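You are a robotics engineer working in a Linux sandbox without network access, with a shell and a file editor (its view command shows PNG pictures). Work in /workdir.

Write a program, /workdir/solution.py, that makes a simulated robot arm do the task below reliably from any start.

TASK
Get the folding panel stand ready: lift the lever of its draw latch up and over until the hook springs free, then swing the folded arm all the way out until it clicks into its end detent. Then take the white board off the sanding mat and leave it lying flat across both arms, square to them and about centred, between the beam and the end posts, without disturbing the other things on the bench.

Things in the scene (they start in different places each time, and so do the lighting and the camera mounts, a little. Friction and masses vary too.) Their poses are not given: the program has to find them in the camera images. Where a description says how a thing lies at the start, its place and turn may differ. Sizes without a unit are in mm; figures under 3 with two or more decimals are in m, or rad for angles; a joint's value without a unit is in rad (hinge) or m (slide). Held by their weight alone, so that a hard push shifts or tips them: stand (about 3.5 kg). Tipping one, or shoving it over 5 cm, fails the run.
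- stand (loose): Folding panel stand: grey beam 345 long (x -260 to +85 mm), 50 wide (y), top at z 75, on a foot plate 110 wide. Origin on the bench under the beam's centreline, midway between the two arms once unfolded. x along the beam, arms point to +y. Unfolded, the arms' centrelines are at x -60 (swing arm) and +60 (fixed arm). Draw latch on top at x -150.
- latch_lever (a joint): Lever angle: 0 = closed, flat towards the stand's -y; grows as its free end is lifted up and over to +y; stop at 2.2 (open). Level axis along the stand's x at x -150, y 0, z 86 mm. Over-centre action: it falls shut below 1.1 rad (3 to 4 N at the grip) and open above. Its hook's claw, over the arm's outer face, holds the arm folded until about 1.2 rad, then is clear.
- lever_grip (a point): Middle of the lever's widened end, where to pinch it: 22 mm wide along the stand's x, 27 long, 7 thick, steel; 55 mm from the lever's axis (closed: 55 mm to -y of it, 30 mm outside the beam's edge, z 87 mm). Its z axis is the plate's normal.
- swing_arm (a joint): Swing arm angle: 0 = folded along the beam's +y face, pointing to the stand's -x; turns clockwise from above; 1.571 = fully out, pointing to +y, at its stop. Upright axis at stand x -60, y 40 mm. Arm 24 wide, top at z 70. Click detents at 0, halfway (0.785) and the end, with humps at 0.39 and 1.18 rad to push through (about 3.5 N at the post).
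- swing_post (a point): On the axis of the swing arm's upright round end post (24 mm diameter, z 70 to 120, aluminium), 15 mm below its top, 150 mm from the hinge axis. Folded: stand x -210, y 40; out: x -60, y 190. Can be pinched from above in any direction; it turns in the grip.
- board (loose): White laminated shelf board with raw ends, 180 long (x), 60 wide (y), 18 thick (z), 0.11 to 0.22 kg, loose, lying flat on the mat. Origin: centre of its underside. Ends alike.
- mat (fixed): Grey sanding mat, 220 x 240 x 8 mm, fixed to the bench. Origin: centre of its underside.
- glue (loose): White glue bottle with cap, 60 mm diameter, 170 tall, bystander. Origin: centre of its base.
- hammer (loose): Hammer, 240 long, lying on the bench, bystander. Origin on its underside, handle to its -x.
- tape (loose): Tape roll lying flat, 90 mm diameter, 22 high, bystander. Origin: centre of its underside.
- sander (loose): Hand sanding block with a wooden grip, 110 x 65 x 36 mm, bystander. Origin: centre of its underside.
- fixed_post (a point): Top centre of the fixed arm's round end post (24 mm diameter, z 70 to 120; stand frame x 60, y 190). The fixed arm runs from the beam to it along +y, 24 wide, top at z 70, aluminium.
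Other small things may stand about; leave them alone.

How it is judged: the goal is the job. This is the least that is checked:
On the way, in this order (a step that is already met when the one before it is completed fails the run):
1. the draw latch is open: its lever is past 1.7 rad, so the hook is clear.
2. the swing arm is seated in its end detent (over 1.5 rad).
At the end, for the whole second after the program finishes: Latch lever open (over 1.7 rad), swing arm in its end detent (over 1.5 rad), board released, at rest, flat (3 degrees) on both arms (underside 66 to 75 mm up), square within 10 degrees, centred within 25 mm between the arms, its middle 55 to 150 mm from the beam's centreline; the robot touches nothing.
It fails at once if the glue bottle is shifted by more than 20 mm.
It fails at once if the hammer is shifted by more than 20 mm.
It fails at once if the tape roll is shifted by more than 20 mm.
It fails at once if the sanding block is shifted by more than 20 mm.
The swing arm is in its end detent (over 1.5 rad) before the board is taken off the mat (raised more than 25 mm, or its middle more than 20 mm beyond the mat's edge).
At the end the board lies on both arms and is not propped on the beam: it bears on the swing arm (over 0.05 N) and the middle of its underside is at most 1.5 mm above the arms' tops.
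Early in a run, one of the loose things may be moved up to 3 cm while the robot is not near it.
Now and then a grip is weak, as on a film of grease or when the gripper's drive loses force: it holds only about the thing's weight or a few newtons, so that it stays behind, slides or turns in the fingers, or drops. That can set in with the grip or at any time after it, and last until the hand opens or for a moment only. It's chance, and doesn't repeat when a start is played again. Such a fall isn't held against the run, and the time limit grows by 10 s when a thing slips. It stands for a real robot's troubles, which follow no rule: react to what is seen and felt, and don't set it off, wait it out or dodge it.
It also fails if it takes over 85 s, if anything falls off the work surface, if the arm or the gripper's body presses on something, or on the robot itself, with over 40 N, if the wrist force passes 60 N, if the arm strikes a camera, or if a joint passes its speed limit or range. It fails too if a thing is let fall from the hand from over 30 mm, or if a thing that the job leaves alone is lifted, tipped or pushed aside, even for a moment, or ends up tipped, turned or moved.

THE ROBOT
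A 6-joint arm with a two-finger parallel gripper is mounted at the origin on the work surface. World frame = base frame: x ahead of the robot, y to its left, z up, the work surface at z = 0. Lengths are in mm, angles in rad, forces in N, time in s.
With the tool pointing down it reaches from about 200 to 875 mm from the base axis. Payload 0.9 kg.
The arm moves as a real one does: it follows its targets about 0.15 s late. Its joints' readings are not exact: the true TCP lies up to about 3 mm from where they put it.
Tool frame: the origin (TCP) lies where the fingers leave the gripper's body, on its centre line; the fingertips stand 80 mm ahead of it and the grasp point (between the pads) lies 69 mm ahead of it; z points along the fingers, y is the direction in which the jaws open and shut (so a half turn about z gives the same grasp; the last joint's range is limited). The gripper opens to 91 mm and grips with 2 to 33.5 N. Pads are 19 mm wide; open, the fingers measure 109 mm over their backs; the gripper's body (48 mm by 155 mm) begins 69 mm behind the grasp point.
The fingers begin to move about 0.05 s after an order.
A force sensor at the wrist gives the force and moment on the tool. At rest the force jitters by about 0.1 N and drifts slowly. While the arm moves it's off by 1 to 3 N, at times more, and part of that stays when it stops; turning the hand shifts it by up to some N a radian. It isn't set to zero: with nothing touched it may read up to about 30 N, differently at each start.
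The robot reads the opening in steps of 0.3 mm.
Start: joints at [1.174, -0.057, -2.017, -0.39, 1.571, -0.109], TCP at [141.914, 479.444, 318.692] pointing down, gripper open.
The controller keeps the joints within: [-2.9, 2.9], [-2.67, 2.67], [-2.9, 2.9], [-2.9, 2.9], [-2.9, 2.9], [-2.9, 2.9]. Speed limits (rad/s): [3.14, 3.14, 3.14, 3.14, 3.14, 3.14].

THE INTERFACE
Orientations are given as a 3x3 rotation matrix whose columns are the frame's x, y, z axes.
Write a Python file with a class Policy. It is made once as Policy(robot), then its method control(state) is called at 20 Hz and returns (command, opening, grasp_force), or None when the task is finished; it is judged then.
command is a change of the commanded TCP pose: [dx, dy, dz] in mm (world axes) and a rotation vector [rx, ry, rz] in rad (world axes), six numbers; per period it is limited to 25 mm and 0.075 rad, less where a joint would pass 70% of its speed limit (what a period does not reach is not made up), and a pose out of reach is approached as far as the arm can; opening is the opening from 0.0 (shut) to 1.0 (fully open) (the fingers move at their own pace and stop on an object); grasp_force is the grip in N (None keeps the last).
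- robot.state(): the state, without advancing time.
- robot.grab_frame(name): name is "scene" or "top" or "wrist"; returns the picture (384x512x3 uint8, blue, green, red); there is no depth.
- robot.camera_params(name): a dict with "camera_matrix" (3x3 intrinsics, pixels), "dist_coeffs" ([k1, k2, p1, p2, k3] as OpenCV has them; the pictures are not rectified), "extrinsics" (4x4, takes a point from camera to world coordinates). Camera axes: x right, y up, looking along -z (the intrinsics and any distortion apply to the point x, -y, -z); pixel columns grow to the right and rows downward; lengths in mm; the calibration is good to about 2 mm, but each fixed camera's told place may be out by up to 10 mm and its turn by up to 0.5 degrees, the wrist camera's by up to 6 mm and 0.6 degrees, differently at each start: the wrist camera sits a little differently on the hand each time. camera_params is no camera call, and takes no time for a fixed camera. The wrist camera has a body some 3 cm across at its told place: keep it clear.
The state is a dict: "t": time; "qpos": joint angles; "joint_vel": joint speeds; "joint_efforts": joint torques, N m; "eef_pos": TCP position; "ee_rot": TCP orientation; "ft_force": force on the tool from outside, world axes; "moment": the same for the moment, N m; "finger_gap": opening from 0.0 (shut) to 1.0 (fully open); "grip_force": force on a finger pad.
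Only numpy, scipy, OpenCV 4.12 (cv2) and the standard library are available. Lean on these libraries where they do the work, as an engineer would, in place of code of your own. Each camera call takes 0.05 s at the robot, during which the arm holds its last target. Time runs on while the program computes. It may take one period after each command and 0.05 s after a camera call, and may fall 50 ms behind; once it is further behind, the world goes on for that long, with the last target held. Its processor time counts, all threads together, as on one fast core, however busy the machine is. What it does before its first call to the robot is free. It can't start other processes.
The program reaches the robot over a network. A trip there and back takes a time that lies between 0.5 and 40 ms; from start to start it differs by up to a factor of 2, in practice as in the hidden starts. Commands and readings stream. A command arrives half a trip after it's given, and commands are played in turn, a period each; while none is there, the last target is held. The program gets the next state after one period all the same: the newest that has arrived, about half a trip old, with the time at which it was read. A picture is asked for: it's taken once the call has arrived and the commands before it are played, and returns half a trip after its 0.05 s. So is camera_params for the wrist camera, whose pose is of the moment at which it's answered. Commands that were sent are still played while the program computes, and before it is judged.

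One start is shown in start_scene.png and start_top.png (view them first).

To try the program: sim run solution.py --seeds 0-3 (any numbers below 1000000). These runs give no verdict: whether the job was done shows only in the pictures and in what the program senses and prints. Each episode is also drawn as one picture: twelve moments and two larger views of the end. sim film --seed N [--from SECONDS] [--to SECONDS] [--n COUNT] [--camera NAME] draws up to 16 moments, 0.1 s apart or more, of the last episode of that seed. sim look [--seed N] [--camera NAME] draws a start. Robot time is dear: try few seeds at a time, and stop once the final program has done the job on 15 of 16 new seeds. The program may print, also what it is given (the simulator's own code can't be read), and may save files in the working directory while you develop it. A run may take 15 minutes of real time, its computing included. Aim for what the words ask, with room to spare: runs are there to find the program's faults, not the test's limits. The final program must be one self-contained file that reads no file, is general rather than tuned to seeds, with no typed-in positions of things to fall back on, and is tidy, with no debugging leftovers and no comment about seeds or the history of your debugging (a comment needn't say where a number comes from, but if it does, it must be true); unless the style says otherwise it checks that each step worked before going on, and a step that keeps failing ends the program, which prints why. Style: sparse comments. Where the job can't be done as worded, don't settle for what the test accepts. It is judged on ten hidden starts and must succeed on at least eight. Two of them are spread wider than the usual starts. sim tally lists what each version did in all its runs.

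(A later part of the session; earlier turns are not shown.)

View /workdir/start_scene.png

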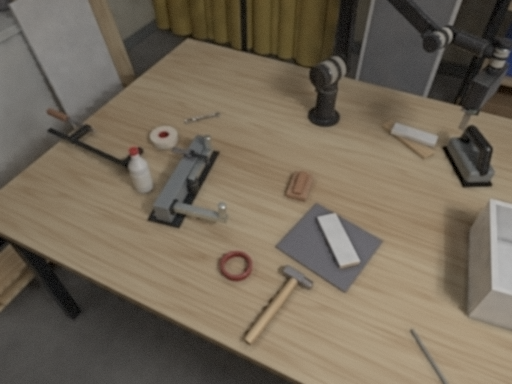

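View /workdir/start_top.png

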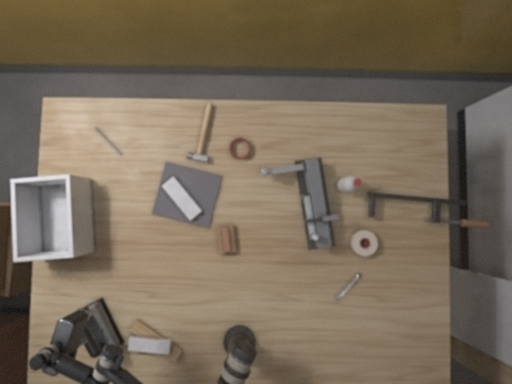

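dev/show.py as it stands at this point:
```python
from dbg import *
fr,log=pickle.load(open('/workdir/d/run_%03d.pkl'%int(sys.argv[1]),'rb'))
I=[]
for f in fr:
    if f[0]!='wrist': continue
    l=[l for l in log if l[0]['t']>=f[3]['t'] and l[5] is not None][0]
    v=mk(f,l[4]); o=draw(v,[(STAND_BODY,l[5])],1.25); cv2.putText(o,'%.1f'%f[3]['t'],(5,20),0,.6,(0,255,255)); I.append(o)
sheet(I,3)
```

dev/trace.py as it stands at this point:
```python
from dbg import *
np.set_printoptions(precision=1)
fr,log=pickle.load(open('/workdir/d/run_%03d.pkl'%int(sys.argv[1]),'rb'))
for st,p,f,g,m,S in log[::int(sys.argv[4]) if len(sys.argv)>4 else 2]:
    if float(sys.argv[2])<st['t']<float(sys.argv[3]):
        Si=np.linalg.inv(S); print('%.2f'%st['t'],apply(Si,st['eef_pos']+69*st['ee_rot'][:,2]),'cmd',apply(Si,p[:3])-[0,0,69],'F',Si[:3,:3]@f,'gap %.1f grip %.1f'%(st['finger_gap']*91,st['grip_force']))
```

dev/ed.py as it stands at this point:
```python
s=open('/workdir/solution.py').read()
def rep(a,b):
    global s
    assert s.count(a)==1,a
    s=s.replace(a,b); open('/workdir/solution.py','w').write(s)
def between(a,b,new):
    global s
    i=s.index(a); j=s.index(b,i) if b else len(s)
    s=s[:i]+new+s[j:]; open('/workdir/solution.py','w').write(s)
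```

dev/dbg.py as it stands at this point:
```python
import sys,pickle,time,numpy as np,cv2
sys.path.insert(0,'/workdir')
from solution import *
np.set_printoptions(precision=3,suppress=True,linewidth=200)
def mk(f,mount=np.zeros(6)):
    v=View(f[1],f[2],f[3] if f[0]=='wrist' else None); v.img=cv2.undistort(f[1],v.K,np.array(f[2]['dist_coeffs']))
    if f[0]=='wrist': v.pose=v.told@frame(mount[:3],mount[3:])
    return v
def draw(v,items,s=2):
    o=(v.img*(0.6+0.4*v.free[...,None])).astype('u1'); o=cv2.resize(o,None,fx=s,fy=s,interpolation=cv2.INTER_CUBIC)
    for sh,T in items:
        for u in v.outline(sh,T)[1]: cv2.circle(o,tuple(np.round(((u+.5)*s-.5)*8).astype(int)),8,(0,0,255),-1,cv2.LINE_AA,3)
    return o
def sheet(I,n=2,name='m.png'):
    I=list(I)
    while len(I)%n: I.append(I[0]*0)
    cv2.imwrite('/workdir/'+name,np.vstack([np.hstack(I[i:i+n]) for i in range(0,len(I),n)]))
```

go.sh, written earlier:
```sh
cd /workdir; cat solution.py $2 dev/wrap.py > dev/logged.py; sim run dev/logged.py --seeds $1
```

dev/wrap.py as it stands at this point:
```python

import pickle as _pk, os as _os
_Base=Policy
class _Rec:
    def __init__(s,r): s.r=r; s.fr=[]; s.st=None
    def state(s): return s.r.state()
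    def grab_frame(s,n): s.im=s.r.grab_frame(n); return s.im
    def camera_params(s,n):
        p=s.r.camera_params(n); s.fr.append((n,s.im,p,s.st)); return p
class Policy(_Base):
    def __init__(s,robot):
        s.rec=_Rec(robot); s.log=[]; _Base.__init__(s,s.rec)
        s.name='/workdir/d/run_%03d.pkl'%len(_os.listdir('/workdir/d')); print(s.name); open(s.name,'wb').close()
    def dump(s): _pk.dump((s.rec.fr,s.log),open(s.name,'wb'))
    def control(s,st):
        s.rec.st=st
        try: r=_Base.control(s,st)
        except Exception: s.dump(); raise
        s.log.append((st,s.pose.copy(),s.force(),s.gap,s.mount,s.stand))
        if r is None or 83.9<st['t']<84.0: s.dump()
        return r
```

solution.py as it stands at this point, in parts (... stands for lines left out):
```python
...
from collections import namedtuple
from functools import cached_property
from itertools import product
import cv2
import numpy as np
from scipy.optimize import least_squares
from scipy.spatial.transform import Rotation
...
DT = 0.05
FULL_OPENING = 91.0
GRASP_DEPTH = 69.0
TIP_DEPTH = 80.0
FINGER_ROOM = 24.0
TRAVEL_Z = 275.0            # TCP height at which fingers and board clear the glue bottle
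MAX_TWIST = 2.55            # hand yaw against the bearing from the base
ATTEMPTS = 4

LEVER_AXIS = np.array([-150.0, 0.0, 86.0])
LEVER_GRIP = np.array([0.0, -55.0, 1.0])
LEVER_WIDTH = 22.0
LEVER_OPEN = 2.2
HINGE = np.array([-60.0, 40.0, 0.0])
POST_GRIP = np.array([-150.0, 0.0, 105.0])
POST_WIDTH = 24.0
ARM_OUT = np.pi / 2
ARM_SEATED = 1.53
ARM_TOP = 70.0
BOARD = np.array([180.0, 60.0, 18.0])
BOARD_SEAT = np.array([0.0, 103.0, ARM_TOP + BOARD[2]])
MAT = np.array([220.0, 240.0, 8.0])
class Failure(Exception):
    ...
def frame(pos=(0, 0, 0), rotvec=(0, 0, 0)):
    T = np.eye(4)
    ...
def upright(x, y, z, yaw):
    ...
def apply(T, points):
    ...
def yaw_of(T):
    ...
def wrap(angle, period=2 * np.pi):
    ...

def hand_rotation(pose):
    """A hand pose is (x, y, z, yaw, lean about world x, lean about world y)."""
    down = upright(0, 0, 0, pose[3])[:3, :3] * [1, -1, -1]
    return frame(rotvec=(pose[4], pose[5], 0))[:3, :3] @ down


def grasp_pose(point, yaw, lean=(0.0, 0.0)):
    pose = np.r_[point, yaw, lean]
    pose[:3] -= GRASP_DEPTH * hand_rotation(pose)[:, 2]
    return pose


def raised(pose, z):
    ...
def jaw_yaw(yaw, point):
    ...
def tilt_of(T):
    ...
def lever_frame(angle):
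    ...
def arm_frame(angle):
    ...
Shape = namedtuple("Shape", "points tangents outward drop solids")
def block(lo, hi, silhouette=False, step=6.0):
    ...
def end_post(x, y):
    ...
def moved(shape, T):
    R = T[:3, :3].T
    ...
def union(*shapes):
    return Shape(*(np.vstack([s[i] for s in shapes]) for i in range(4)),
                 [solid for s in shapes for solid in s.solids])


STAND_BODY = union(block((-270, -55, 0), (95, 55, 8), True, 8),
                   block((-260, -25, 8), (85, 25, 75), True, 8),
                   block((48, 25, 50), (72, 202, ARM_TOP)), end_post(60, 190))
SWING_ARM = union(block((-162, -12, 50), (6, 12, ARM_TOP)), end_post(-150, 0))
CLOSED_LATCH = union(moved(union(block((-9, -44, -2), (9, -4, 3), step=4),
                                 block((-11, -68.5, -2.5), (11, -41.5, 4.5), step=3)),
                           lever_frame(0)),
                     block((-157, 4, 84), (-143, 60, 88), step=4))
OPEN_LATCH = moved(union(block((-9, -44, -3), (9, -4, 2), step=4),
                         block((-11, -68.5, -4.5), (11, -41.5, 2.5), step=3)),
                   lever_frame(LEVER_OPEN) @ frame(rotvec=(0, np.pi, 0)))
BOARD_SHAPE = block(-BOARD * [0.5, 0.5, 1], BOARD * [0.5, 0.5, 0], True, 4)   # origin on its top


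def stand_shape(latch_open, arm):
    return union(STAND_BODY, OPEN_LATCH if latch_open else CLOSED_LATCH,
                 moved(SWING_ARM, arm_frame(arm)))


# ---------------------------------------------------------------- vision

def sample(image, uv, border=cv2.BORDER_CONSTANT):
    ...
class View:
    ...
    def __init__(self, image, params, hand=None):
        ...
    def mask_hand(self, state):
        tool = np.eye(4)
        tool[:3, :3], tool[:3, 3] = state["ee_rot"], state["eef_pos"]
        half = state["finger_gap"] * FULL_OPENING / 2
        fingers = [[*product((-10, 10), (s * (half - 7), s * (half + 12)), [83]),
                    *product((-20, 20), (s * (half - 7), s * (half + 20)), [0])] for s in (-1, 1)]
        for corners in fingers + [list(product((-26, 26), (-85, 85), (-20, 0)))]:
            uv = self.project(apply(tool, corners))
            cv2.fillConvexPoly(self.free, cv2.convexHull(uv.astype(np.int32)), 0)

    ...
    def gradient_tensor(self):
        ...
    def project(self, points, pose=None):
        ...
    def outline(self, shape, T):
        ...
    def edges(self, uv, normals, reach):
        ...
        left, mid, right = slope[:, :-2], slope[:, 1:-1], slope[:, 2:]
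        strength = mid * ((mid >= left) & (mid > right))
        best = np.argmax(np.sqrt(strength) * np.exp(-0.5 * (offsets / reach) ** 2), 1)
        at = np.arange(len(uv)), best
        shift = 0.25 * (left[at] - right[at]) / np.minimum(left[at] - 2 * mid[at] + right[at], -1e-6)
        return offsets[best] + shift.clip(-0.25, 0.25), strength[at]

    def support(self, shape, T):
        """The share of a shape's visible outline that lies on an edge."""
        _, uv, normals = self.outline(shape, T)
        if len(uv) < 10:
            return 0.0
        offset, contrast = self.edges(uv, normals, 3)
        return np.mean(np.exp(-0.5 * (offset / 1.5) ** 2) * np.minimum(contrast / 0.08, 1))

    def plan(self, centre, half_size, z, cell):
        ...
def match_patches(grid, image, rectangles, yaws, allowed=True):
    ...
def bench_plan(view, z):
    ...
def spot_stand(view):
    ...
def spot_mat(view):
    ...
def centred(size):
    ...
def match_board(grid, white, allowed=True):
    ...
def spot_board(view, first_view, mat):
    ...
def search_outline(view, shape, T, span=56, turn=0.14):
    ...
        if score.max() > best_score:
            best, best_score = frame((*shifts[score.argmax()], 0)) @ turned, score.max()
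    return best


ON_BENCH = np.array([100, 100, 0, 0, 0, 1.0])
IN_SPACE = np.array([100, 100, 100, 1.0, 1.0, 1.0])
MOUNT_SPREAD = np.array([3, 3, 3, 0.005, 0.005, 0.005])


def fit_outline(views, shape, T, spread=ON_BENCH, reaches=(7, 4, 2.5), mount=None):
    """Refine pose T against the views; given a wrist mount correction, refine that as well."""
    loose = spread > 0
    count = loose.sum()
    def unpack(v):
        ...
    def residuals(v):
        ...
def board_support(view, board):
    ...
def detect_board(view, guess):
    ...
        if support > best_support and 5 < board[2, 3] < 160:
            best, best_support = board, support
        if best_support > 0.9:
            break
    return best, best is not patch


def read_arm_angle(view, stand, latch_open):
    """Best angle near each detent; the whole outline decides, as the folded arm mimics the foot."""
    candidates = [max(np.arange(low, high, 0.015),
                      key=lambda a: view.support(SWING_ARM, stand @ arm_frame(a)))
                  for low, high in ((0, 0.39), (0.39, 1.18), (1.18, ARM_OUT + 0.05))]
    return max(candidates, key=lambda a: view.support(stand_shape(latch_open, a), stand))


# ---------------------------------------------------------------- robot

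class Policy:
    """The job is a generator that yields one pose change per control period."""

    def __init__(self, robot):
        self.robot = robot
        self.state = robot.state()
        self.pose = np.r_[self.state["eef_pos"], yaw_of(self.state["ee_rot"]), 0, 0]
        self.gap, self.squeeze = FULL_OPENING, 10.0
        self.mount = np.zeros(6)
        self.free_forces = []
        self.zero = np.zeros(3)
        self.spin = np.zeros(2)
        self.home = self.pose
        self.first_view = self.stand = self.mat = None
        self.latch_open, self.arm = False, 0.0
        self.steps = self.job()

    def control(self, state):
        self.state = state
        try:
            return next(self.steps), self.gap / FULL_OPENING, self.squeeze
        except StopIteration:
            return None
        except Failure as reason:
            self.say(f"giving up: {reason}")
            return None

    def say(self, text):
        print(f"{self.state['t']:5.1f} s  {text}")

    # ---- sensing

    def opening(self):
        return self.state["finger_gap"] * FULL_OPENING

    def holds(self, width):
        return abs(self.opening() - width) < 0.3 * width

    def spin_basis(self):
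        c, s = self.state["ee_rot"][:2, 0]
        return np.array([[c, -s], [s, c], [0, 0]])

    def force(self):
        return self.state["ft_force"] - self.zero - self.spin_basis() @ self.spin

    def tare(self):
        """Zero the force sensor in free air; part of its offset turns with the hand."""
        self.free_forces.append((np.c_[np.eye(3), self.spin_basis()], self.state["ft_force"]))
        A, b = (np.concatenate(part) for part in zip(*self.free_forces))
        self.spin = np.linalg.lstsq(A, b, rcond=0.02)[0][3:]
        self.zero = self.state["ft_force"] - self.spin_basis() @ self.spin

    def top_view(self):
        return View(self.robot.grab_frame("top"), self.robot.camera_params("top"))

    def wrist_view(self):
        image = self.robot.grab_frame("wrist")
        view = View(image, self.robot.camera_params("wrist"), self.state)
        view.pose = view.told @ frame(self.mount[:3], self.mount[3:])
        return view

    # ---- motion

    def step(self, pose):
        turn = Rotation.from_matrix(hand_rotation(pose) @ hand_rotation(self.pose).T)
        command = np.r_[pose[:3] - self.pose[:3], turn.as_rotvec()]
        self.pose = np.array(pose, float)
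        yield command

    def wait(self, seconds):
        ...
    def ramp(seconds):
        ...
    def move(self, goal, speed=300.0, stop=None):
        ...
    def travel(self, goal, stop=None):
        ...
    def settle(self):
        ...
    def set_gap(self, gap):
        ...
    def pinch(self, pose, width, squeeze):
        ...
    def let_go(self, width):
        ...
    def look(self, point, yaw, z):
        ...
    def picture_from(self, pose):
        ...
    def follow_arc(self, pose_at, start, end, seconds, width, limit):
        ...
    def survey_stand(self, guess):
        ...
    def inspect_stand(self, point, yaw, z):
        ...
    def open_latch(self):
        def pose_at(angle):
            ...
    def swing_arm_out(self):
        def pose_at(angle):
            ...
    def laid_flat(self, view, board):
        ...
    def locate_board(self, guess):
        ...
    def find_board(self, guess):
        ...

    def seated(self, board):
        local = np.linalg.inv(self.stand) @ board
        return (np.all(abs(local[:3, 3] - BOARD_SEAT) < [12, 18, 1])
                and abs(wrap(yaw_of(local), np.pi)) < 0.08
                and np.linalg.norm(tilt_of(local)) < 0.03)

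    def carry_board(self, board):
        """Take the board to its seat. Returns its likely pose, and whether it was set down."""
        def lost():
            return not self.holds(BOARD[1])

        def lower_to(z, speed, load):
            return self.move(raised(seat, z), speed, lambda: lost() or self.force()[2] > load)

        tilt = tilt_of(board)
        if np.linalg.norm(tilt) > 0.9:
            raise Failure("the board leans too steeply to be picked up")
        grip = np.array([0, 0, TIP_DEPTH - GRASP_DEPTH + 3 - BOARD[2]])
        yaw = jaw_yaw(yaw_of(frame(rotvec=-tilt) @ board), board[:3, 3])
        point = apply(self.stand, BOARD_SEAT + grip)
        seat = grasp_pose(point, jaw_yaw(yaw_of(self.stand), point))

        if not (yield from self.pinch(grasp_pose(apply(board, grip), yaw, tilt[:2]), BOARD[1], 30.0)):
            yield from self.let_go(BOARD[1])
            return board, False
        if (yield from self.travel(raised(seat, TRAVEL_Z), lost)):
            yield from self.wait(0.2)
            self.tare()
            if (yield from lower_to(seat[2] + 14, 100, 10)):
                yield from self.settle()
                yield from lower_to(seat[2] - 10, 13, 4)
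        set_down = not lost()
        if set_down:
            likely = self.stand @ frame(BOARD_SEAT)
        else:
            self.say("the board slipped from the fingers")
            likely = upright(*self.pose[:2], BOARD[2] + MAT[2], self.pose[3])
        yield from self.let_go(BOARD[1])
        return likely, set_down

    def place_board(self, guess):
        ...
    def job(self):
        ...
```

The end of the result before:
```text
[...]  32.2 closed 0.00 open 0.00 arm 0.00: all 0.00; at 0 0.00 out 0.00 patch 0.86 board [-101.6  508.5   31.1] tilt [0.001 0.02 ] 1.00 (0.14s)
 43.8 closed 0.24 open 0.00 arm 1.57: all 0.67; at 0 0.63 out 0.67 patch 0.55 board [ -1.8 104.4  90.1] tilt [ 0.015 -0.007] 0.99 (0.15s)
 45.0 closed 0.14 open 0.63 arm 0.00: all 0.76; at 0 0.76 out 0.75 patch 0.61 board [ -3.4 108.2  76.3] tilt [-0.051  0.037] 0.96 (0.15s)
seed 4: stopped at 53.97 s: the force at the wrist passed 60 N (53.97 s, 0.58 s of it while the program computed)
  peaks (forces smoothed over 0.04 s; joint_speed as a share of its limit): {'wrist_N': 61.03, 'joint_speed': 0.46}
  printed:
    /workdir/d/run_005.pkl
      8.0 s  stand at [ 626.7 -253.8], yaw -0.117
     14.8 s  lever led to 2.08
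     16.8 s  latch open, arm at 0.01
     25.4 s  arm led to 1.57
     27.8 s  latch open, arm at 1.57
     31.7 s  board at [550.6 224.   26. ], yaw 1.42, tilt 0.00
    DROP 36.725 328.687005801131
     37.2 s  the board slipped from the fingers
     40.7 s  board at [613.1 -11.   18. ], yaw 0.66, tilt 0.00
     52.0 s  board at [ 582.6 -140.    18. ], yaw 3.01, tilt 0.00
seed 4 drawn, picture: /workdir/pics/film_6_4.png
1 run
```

```bash
cd /workdir/dev; python3 show.py 5; sim film --seed 4 --from 36.5 --to 54 --n 16; python3 trace.py 5 36 54 5
```

View /workdir/pics/film_6_4.png

```text
picture: /workdir/dev/pics/part_0_4.png
Traceback (most recent call last):
  File "/workdir/dev/show.py", line 2, in <module>
    fr,log=pickle.load(open('/workdir/d/run_%03d.pkl'%int(sys.argv[1]),'rb'))
           ~~~~~~~~~~~^^^^^^^^^^^^^^^^^^^^^^^^^^^^^^^^^^^^^^^^^^^^^^^^^^^^^^^
EOFError: Ran out of input
Traceback (most recent call last):
  File "/workdir/dev/trace.py", line 3, in <module>
    fr,log=pickle.load(open('/workdir/d/run_%03d.pkl'%int(sys.argv[1]),'rb'))
           ~~~~~~~~~~~^^^^^^^^^^^^^^^^^^^^^^^^^^^^^^^^^^^^^^^^^^^^^^^^^^^^^^^
EOFError: Ran out of input
```

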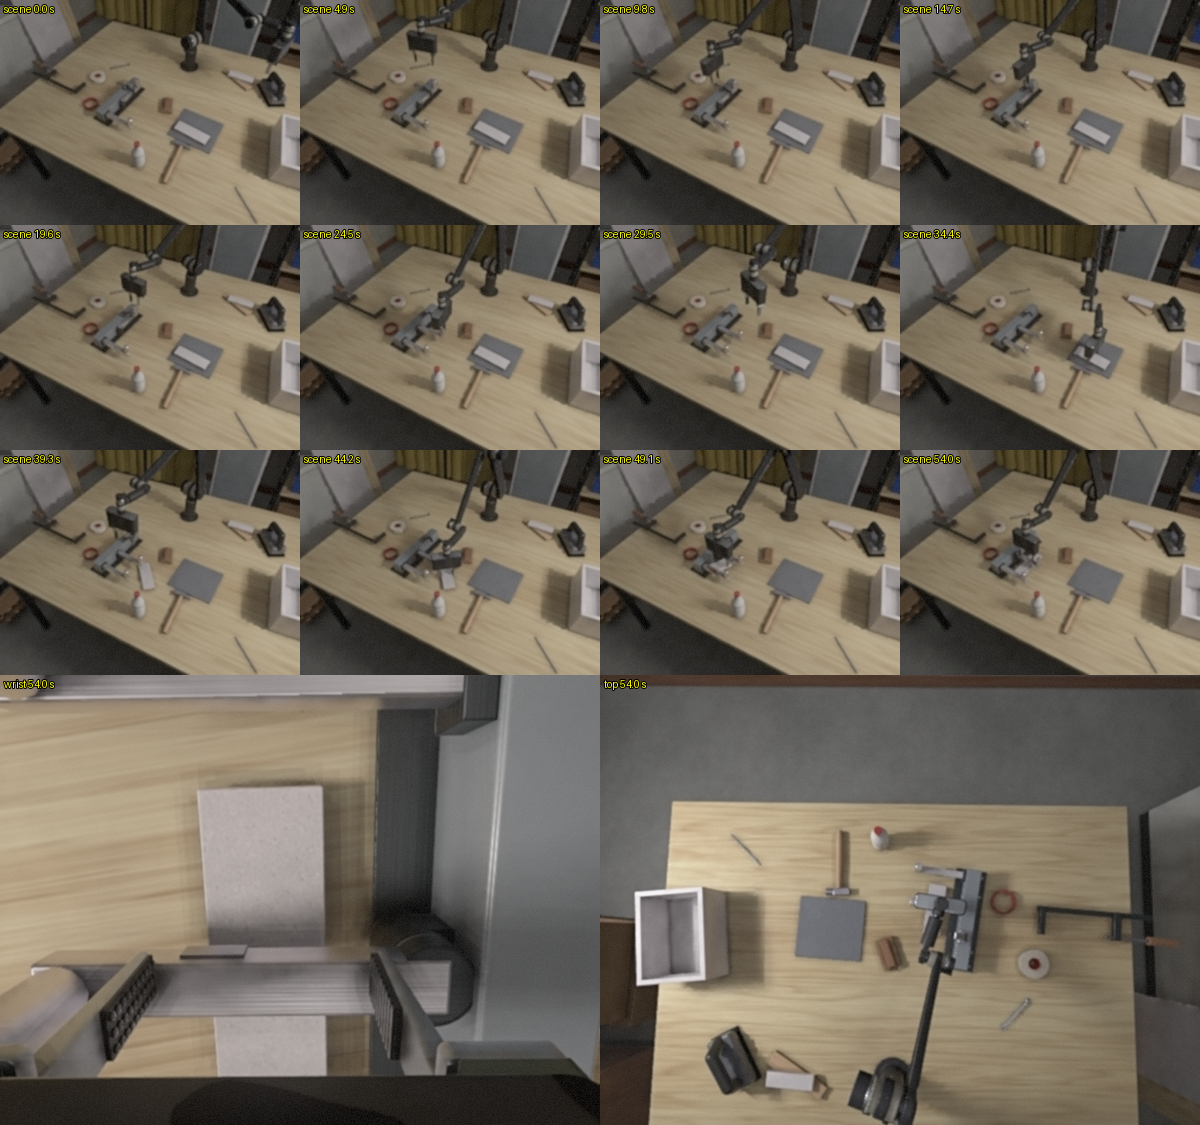

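```bash
cd /workdir; sim film --seed 4 --from 43.5 --to 51 --n 16 --camera wrist
```

```text
picture: /workdir/pics/part_0_4.png
```

View /workdir/pics/part_0_4.png

View /workdir/dev/pics/part_0_4.png

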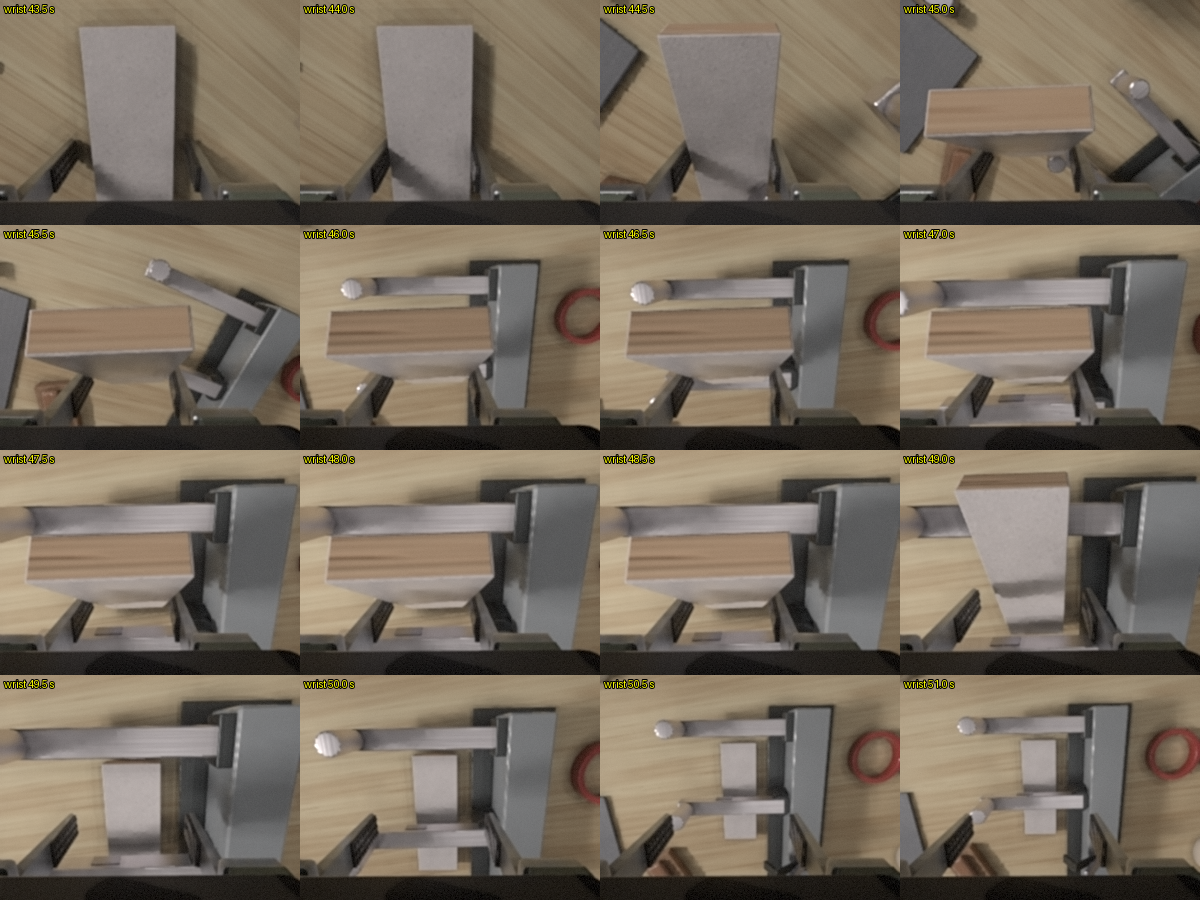

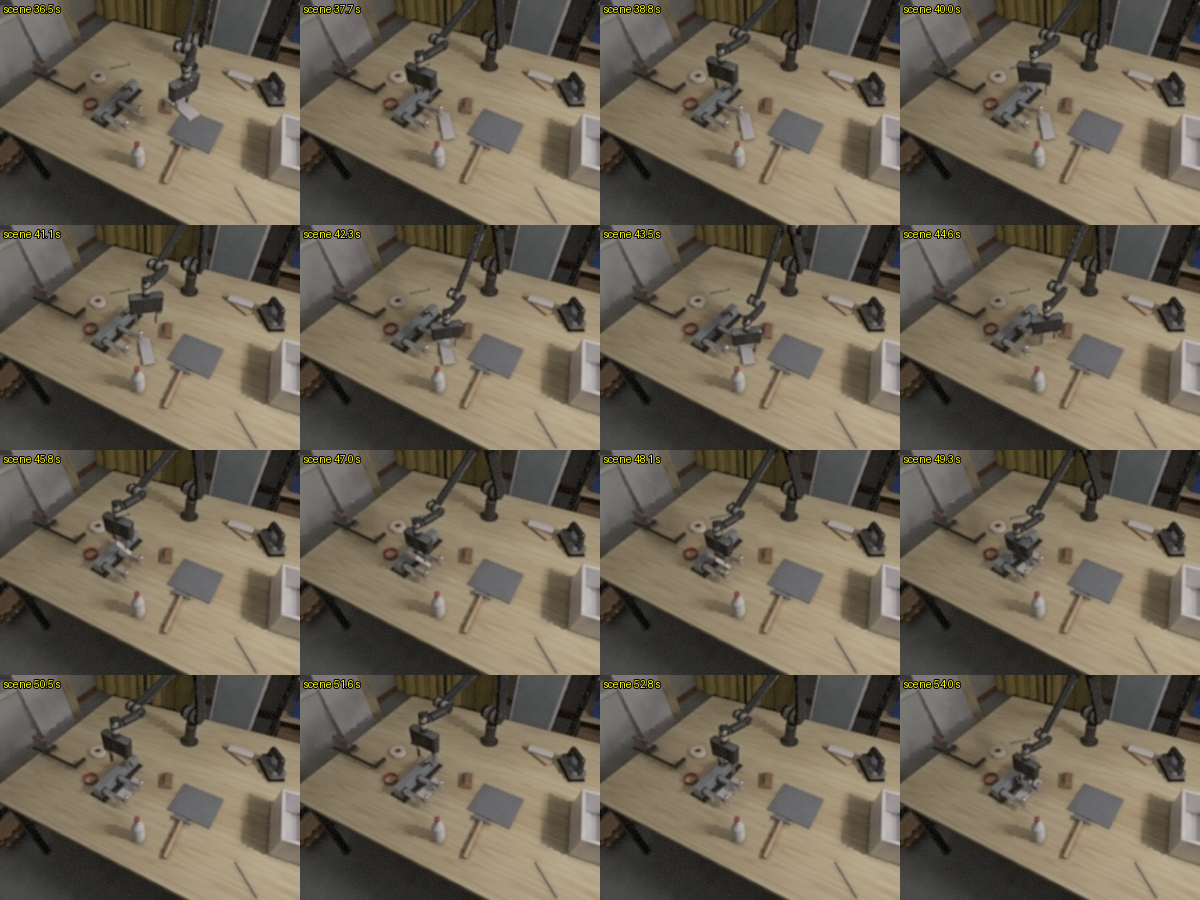

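```bash
cd /workdir/dev; python3 - <<'E'
from ed import *
rep('''SWING_ARM = union(block((-162, -12, 50), (6, 12, ARM_TOP)), end_post(-150, 0))
''','''SWING_POST = end_post(-150, 0)
SWING_ARM = union(block((-162, -12, 50), (6, 12, ARM_TOP)), SWING_POST)
''')
rep('''

def stand_shape(''','''
# Undersides of the fingers, the gripper's body and the wrist camera, in the tool frame.
HAND_POINTS = np.array([*product((-10, 0, 10), (-52, -41, -30, 30, 41, 52), [TIP_DEPTH]),
                        *product(np.linspace(-24, 24, 4), np.linspace(-78, 78, 11), [0]),
                        *product((60, 77, 94), (-2, 15, 32), [-50])])
BOARD_POINTS = np.array([*product(np.linspace(-90, 90, 13), np.linspace(-30, 30, 5), [0])])

# (x0, x1, y0, y1, top) of the unfolded stand's parts: foot, beam, latch, arms, posts.
SKYLINE = np.array([(-270, 95, -55, 55, 8), (-260, 85, -25, 25, 75), (-165, -135, -10, 70, 145),
                    (-72, -48, 25, 202, 70), (48, 72, 25, 202, 70),
                    (-72, -48, 178, 202, 120), (48, 72, 178, 202, 120)])


def under_stand(stand, points, margin):
    """Whether any world point lies within or below a part of the unfolded stand."""
    x, y, z = apply(np.linalg.inv(stand), points).reshape(-1, 3).T[:, :, None]
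    x0, x1, y0, y1, top = SKYLINE.T
    return np.any((x > x0 - margin) & (x < x1 + margin) & (y > y0 - margin) & (y < y1 + margin)
                  & (z < top))


def plan_pickup(stand, board):
    """Grasp pose nearest the board's middle that clears the stand, and the level slide that
    brings the board out from under the arms (zero when it can be lifted straight up)."""
    tilt = tilt_of(board)
    if np.linalg.norm(tilt) > 0.9:
        raise Failure("the board leans too steeply to be picked up")
    yaw = jaw_yaw(yaw_of(frame(rotvec=-tilt) @ board), board[:3, 3])
    top = apply(board, BOARD_POINTS)
    slides = [np.zeros(3)] + [stand[:3, :3] @ [d * np.cos(a), d * np.sin(a), 0]
                              for d in range(20, 241, 20) for a in np.radians(range(0, 181, 30))]
    for offset in (0, 15, -15, 30, -30, 45, -45, 60, -60):
        grip = [offset, 0, TIP_DEPTH - GRASP_DEPTH + 3 - BOARD[2]]
        pose = grasp_pose(apply(board, grip), yaw, tilt[:2])
        hand = apply(hand_frame(pose), HAND_POINTS)
        if under_stand(stand, hand + [0, 0, 1], 5):
            continue
        for slide in slides:
            path = np.linspace(0, 1, 16)[:, None, None] * slide + [0, 0, 4]
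            if not (under_stand(stand, top + slide + [0, 0, 8], 12 if slide.any() else 3)
                    or under_stand(stand, hand + path, 5)):
                return pose, slide
    raise Failure("the board lies where the hand cannot reach it")


def stand_shape(''')
rep('''def grasp_pose(''','''def hand_frame(pose):
    T = frame(pose[:3])
    T[:3, :3] = hand_rotation(pose)
    return T


def measured_hand(state):
    T = frame(state["eef_pos"])
    T[:3, :3] = state["ee_rot"]
    return T


def grasp_pose(''')
rep('''        tool = np.eye(4)
        tool[:3, :3], tool[:3, 3] = state["ee_rot"], state["eef_pos"]
''','')
rep("apply(tool, corners)","apply(measured_hand(state), corners)")
between("def read_arm_angle","# ---------------------------------------------------------------- robot",'''def detect_held_board(view, expected, offset):
    """The pose of a board that may have turned about the jaws' axis, gripped `offset` along it."""
    pivot = np.array([offset, 0, -BOARD[2] / 2])
    turned = max((expected @ frame(pivot, (0, a, 0)) @ frame(-pivot)
                  for a in sorted(np.arange(-1.28, 1.3, 0.04), key=abs)),
                 key=lambda T: view.support(BOARD_SHAPE, T, 4.0))
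    return fit_outline([view], BOARD_SHAPE, turned, IN_HAND, (10, 6, 3))[0]


def read_arm_angle(view, stand, latch_open):
    """Best angle near each detent, then the one whose post and whole outline fit best."""
    candidates = [max(np.arange(low, high, 0.015),
                      key=lambda a: view.support(SWING_ARM, stand @ arm_frame(a)))
                  for low, high in ((0, 0.39), (0.39, 1.18), (1.18, ARM_OUT + 0.05))]
    return max(candidates, key=lambda a: view.support(stand_shape(latch_open, a), stand)
               + 0.3 * view.support(SWING_POST, stand @ arm_frame(a)))


''')
rep("MOUNT_SPREAD = ","IN_HAND = np.array([5, 3, 3, 0.02, 0.2, 0.02])\nMOUNT_SPREAD = ")
rep("def support(self, shape, T):","def support(self, shape, T, tolerance=1.5):")
rep("self.edges(uv, normals, 3)","self.edges(uv, normals, 2 * tolerance)")
rep("(offset / 1.5)","(offset / tolerance)")
between("    def wrist_view(","    # ---- motion",'''    def wrist_view(self):
        """A picture at rest, or of a thing that moves with the hand."""
        image = self.robot.grab_frame("wrist")
        camera = measured_hand(self.state) @ self.camera_on_hand
        view = View(image, {**self.wrist_params, "extrinsics": camera}, self.state)
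        view.pose = view.told @ frame(self.mount[:3], self.mount[3:])
        return view

''')
rep('''        self.mount = np.zeros(6)
''','''        self.wrist_params = robot.camera_params("wrist")
        self.camera_on_hand = (np.linalg.inv(measured_hand(self.state))
                               @ self.wrist_params["extrinsics"])
        self.mount = np.zeros(6)
''')
between("    def carry_board","    def job",'''    def board_lost(self):
        return not self.holds(BOARD[1])

    def held_board(self, in_hand):
        """Where the board is in the hand now, and by how much it has turned there."""
        hand = measured_hand(self.state)
        expected = hand @ in_hand
        offset = apply(np.linalg.inv(in_hand), [0, 0, GRASP_DEPTH])[0]
        board = detect_held_board(self.wrist_view(), expected, offset)
        return np.linalg.inv(hand) @ board, np.linalg.norm(tilt_of(np.linalg.inv(expected) @ board))

    def put_back(self, in_hand):
        """Stand a dangling board's low end on the mat and lower it flat about that end."""
        hand = hand_frame(np.r_[self.pose[:4], 0, 0])
        ends = apply(hand @ in_hand, BOARD * [(-0.5, 0, -1), (0.5, 0, -1)])
        low = ends[np.argmin(ends[:, 2])] - apply(hand, [0, 0, GRASP_DEPTH])
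        out = hand[:3, 0] * np.sign(low @ hand[:3, 0])
        radius = np.linalg.norm(low)
        foot = apply(self.mat, [0, 0, MAT[2]]) + BOARD[0] / 2 * out
        yaw = self.pose[3]

        def pose_at(slope):
            return grasp_pose(foot + radius * (np.sin(slope) * UP - np.cos(slope) * out), yaw)

        def stop():
            return self.board_lost() or np.linalg.norm(self.force()) > 15

        start, end = np.arcsin(np.clip(-low[2] / radius, 0, 1)), np.arcsin(16 / radius)
        high = TRAVEL_Z - low[2]
        if ((yield from self.move(raised(self.pose, high), 150, self.board_lost))
                and (yield from self.move(raised(pose_at(start), high), 250, self.board_lost))
                and (yield from self.move(pose_at(start) + np.r_[20 * UP, 0, 0, 0], 150, stop))):
            self.tare()
            self.squeeze = 12.0
            yield from self.move(pose_at(start), 40, stop)
            for share in self.ramp(0.4 + 1.5 * (start - end)):
                if stop():
                    break
                yield from self.step(pose_at(start + share * (end - start)))
            yield from self.wait(0.2)

    def carry_board(self, board):
        """Take the board to its seat; True if it was set down there."""
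        def pushed(load):
            return lambda: self.board_lost() or np.linalg.norm(self.force()) > load

        def lower():
            self.tare()
            yield from self.move(raised(seat, seat[2] + 14), 90, pushed(10))
            yield from self.wait(0.3)
            yield from self.move(raised(seat, seat[2] - 10), 15,
                                 lambda: self.board_lost() or self.force()[2] > 5)

        pose, slide = plan_pickup(self.stand, board)
        in_hand = np.linalg.inv(hand_frame(pose)) @ board
        if not (yield from self.pinch(pose, BOARD[1], 30.0)):
            return False
        if slide.any():
            yield from self.move(self.pose + np.r_[3 * UP, 0, 0, 0])
            if not (yield from self.move(self.pose + np.r_[slide, 0, 0, 0], 60, pushed(12))):
                return False
        point = apply(self.stand, BOARD_SEAT)
        seat = np.r_[0, 0, 0, jaw_yaw(yaw_of(self.stand), point), 0, 0]
        seat[:3] = point - (hand_frame(seat) @ in_hand)[:3, 3]

        stages = ((self.move(raised(self.pose, TRAVEL_Z), 170, self.board_lost), 0.25),
                  (self.move(raised(seat, TRAVEL_Z), 280, self.board_lost), 0.5),
                  (lower(), 0.3))
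        for stage, allowed_turn in stages:
            yield from stage
            yield from self.wait(0.15)
            if self.board_lost():
                self.say("the board slipped from the fingers")
                return False
            now, turn = self.held_board(in_hand)
            self.say(f"turn {turn:.2f} {(now - in_hand)[:3, 3].round(1)}")
            if turn > allowed_turn:
                self.say(f"the board has turned {turn:.2f} in the fingers, putting it back")
                yield from self.put_back(now)
                return False
        return True

    def place_board(self, guess):
        board = yield from self.find_board(guess)
        for _ in range(ATTEMPTS + 1):
            if (yield from self.carry_board(board)):
                guess = self.stand @ frame(BOARD_SEAT)
            else:
                guess = upright(*self.pose[:2], BOARD[2] + MAT[2], self.pose[3])
            yield from self.let_go(BOARD[1])
            board = yield from self.find_board(guess)
            if self.seated(board):
                return
        raise Failure("the board does not stay on the arms")

''')
rep("ATTEMPTS = 4\n","ATTEMPTS = 4\nUP = np.array([0.0, 0.0, 1.0])\n")
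E
python3 - <<'E'
s=open('/workdir/dev/wrap.py').read()
s=s.replace('''    def grab_frame(s,n): s.im=s.r.grab_frame(n); return s.im
    def camera_params(s,n):
        p=s.r.camera_params(n); s.fr.append((n,s.im,p,s.st)); return p''','''    def grab_frame(s,n):
        im=s.r.grab_frame(n); P=s.pol
        s.fr.append((n,im,s.r.camera_params(n) if n!='wrist' else {**P.wrist_params,'extrinsics':measured_hand(s.st)@P.camera_on_hand},s.st)); return im
    def camera_params(s,n): return s.r.camera_params(n)''').replace("s.log=[];","s.rec.pol=s; s.log=[];").replace("83.9<st['t']<84.0","83.9<st['t']<84.0 or np.linalg.norm(s.force())>25 and st['t']>5")
open('/workdir/dev/wrap.py','w').write(s)
E
cat > t4.py <<'E'
from dbg import *
for n in (1,2,3,4):
  fr,log=pickle.load(open('/workdir/d/run_%03d.pkl'%int(n),'rb'))
  for k,f in enumerate(fr):
    if k not in (4,5,8): continue
    l=[l for l in log if l[0]['t']>=f[3]['t'] and l[5] is not None][0]
    v=mk(f,l[4]); S=l[5]
    print(n,k,read_arm_angle(v,S,True).round(2),[round(v.support(SWING_POST,S@arm_frame(a)),2) for a in (0,.785,1.57)])
S=upright(627,-254,0,-.117)
for b in [upright(613,-11,18,.66),upright(582.6,-140,18,3.01),upright(550,224,26,1.4),S@upright(15,100,88,0.1),S@upright(-20,130,88,0.2),S@upright(0,170,18,1.5),S@upright(0,230,18,0)]:
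    t=time.time()
    try: p,s=plan_pickup(S,b); print(apply(np.linalg.inv(b),p[:3]),s,time.time()-t)
    except Failure as e: print(e,time.time()-t)
E
OMP_NUM_THREADS=1 python3 t4.py
```

```text
1 4 0.0 [np.float64(0.67), np.float64(0.13), 0.0]
1 5 1.57 [np.float64(0.35), np.float64(0.09), np.float64(0.64)]
2 4 0.02 [np.float64(0.61), 0.0, 0.0]
2 5 1.57 [np.float64(0.21), np.float64(0.11), np.float64(0.63)]
2 8 1.57 [np.float64(0.34), np.float64(0.12), np.float64(0.64)]
3 4 0.02 [np.float64(0.75), 0.0, 0.0]
3 5 1.57 [np.float64(0.12), np.float64(0.12), np.float64(0.78)]
3 8 1.55 [np.float64(0.36), np.float64(0.14), np.float64(0.58)]
4 4 0.02 [np.float64(0.69), 0.0, 0.0]
4 5 1.57 [np.float64(0.12), np.float64(0.15), np.float64(0.66)]
4 8 1.57 [np.float64(0.37), np.float64(0.11), np.float64(0.66)]
[ 0. -0. 65.] [-15.82   36.739   0.   ] 0.005400419235229492
the board lies where the hand cannot reach it 0.0048503875732421875
[ 0.  0. 65.] [0. 0. 0.] 0.0025131702423095703
[ 0.  0. 65.] [0. 0. 0.] 0.00247955322265625
[ 0.  0. 65.] [ 16.343 139.043   0.   ] 0.012764215469360352
the board lies where the hand cannot reach it 0.005490541458129883
[ 0.  0. 65.] [11.954 16.035  0.   ] 0.0032231807708740234
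```

```bash
cd /workdir/dev; python3 - <<'E'
from ed import *
rep('''parts: foot, beam, latch, arms, posts.
SKYLINE = np.array([(-270, 95, -55, 55, 8), (-260, 85, -25, 25, 75), (-165, -135, -10, 70, 145),''','''beam, latch, arms and posts.
SKYLINE = np.array([(-260, 85, -25, 25, 75), (-165, -135, -10, 70, 145),''')
rep("    top = apply(board, BOARD_POINTS)\n","    top = apply(board, BOARD_POINTS)\n    below_arms = top[top[:, 2] < ARM_TOP - 15]\n")
rep("45, -45, 60, -60)","45, -45, 60, -60, 72, -72)")
rep("under_stand(stand, hand + [0, 0, 1], 5)","under_stand(stand, hand, 5)")
rep("top + slide + [0, 0, 8], 12","below_arms + slide, 12")
rep("* slide + [0, 0, 4]","* slide")
rep('''            yield from self.wait(0.3)
            yield from self.move(raised(seat, seat[2] - 10)''','''            yield from self.wait(0.35)
            if np.linalg.norm(self.force()) < 3.5:
                self.tare()
            yield from self.move(raised(seat, seat[2] - 10)''')
E
OMP_NUM_THREADS=1 python3 t4.py | tail -7; sh go.sh 5-10
```

```text
[ 0. -0. 65.] [-15.82   36.739   0.   ] 0.003697633743286133
[45.  0. 65.] [ 16.343 139.043   0.   ] 0.008967161178588867
[ 0.  0. 65.] [0. 0. 0.] 0.0018429756164550781
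[ 0.  0. 65.] [0. 0. 0.] 0.001905679702758789
[ 0.  0. 65.] [0. 0. 0.] 0.0016410350799560547
[72.  0. 65.] [0. 0. 0.] 0.005093097686767578
[ 0.  0. 65.] [11.954 16.035  0.   ] 0.0022575855255126953
seed 5: ran (73.83 s, 0.17 s of it while the program computed)
  peaks (forces smoothed over 0.04 s; joint_speed as a share of its limit): {'wrist_N': 14.46, 'joint_speed': 0.46}
  printed:
    /workdir/d/run_006.pkl
      7.8 s  stand at [ 567.  -213.3], yaw -0.144
     14.6 s  lever led to 2.08
     16.6 s  latch open, arm at 0.01
     25.1 s  arm led to 1.57
     27.4 s  latch open, arm at 1.58
     31.9 s  board at [391.1 275.3  26. ], yaw 1.81, tilt 0.00
     36.3 s  turn 0.35 [-5.4 -0.8 -3.9]
     36.3 s  the board has turned 0.35 in the fingers, putting it back
     42.0 s  board at [409.  269.5  26. ], yaw 1.80, tilt 0.00
     46.4 s  turn 0.08 [ -4.1  -1.8 -14.2]
     48.8 s  turn 0.35 [-5.   0.9 -7.9]
     51.8 s  turn 0.35 [-4.1 -0.7 -0.6]
     51.8 s  the board has turned 0.35 in the fingers, putting it back
     59.9 s  board at [411.4 269.8  26. ], yaw 2.86, tilt 0.00
     64.2 s  turn 0.02 [ -0.8  -1.5 -17.1]
     66.0 s  turn 0.01 [ -1.1   0.6 -23.8]
     69.0 s  turn 0.00 [ -0.7  -1.6 -17.2]
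     71.2 s  board at [ 587.3 -114.1   88. ], yaw 2.88, tilt 0.00
     72.4 s  latch open, arm at 1.57
     72.4 s  done
seed 6: ran (48.35 s, 0.12 s of it while the program computed)
  peaks (forces smoothed over 0.04 s; joint_speed as a share of its limit): {'wrist_N': 10.82, 'joint_speed': 0.45}
  printed:
    /workdir/d/run_008.pkl
      7.9 s  stand at [ 651.9 -240.1], yaw -0.060
     14.7 s  lever led to 2.08
     16.6 s  latch open, arm at 0.01
     25.2 s  arm led to 1.57
     27.5 s  latch open, arm at 1.57
     34.1 s  board at [389.3 249.9  26. ], yaw 2.79, tilt 0.00
     38.6 s  turn 0.01 [ 2.1 -0.3 -3. ]
     40.5 s  turn 0.01 [ 1.1 -0.  -3.9]
     43.6 s  turn 0.02 [ 0.5 -0.1 -5.8]
     45.8 s  board at [ 659.5 -136.8   88. ], yaw 3.06, tilt 0.00
     47.0 s  latch open, arm at 1.58
     47.0 s  done
seed 7: ran (45.56 s, 0.12 s of it while the program computed)
  peaks (forces smoothed over 0.04 s; joint_speed as a share of its limit): {'wrist_N': 10.75, 'joint_speed': 0.46}
  printed:
    /workdir/d/run_007.pkl
      7.8 s  stand at [ 605.3 -182.4], yaw -0.054
     14.6 s  lever led to 2.08
     16.6 s  latch open, arm at 0.00
     25.1 s  arm led to 1.57
     27.5 s  latch open, arm at 1.55
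     31.5 s  board at [560.1 271.1  26. ], yaw 1.51, tilt 0.00
     35.9 s  turn 0.01 [-0.6 -0.9 -2.7]
     37.8 s  turn 0.02 [-1.2 -0.6 -4.1]
     40.8 s  turn 0.03 [-1.2 -0.6 -4.2]
     43.0 s  board at [609.4 -79.1  88. ], yaw 3.07, tilt 0.00
     44.2 s  latch open, arm at 0.00
     44.2 s  giving up: the latch or the swing arm has been disturbed
seed 8: ran (45.76 s, 0.28 s of it while the program computed)
  peaks (forces smoothed over 0.04 s; joint_speed as a share of its limit): {'wrist_N': 11.18, 'joint_speed': 0.45}
  printed:
    /workdir/d/run_009.pkl
      7.9 s  stand at [ 671.9 -232.3], yaw 0.063
     14.7 s  lever led to 2.08
     16.6 s  latch open, arm at 0.01
     25.2 s  arm led to 1.57
     27.5 s  latch open, arm at 1.57
     31.6 s  board at [568.5 342.9  26. ], yaw 0.76, tilt 0.00
     36.0 s  turn 0.00 [ 1.2 -1.1 -2.7]
     38.0 s  turn 0.00 [ 0.3 -0.8 -3.7]
     40.9 s  turn 0.00 [ 0.5 -1.2 -2.2]
     43.2 s  board at [ 666.3 -127.8   88. ], yaw 0.04, tilt 0.00
     44.3 s  latch open, arm at 1.57
     44.3 s  done
seed 9: ran (45.33 s, 0.1 s of it while the program computed)
  peaks (forces smoothed over 0.04 s; joint_speed as a share of its limit): {'wrist_N': 13.8, 'joint_speed': 0.45}
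  printed:
    /workdir/d/run_010.pkl
      7.5 s  stand at [ 647.5 -103.7], yaw -0.064
     14.2 s  lever led to 2.08
     16.2 s  latch open, arm at 0.00
     24.8 s  arm led to 1.57
     27.1 s  latch open, arm at 1.57
     31.1 s  board at [506.5 266.4  26. ], yaw 1.64, tilt 0.00
     35.5 s  turn 0.00 [-0.6 -0.1 -2.4]
     37.6 s  turn 0.01 [-0.7 -0.2 -3.4]
     40.6 s  turn 0.02 [-1.6 -0.4 -4.6]
     42.8 s  board at [ 6.54e+02 -5.00e-01  8.80e+01], yaw 3.06, tilt 0.00
     44.0 s  latch open, arm at 1.57
     44.0 s  done
seed 10: ran (52.56 s, 0.21 s of it while the program computed)
  peaks (forces smoothed over 0.04 s; joint_speed as a share of its limit): {'wrist_N': 11.36, 'joint_speed': 0.46}
  printed:
    /workdir/d/run_011.pkl
      7.8 s  the wrist pictures disagree about the stand
     16.2 s  stand at [ 642.5 -209.9], yaw -0.039
     23.0 s  lever led to 2.08
     24.9 s  latch open, arm at 0.00
     33.5 s  arm led to 1.57
     35.9 s  latch open, arm at 1.55
     38.7 s  board at [574.1 290.4  26. ], yaw 0.47, tilt 0.00
     43.2 s  turn 0.01 [ 0.9 -0.6 -2.8]
     44.8 s  turn 0.02 [ 0.1 -0.6 -3.1]
     47.7 s  turn 0.04 [ 0.2  0.  -4.9]
     50.0 s  board at [ 648.  -105.6   88. ], yaw -0.05, tilt 0.00
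     51.1 s  latch open, arm at 1.57
     51.1 s  done
seed 5 drawn, picture: /workdir/pics/film_12_5.png
seed 6 drawn, picture: /workdir/pics/film_12_6.png
seed 7 drawn, picture: /workdir/pics/film_12_7.png
seed 8 drawn, picture: /workdir/pics/film_12_8.png
seed 9 drawn, picture: /workdir/pics/film_12_9.png
seed 10 drawn, picture: /workdir/pics/film_12_10.png
6 run
```

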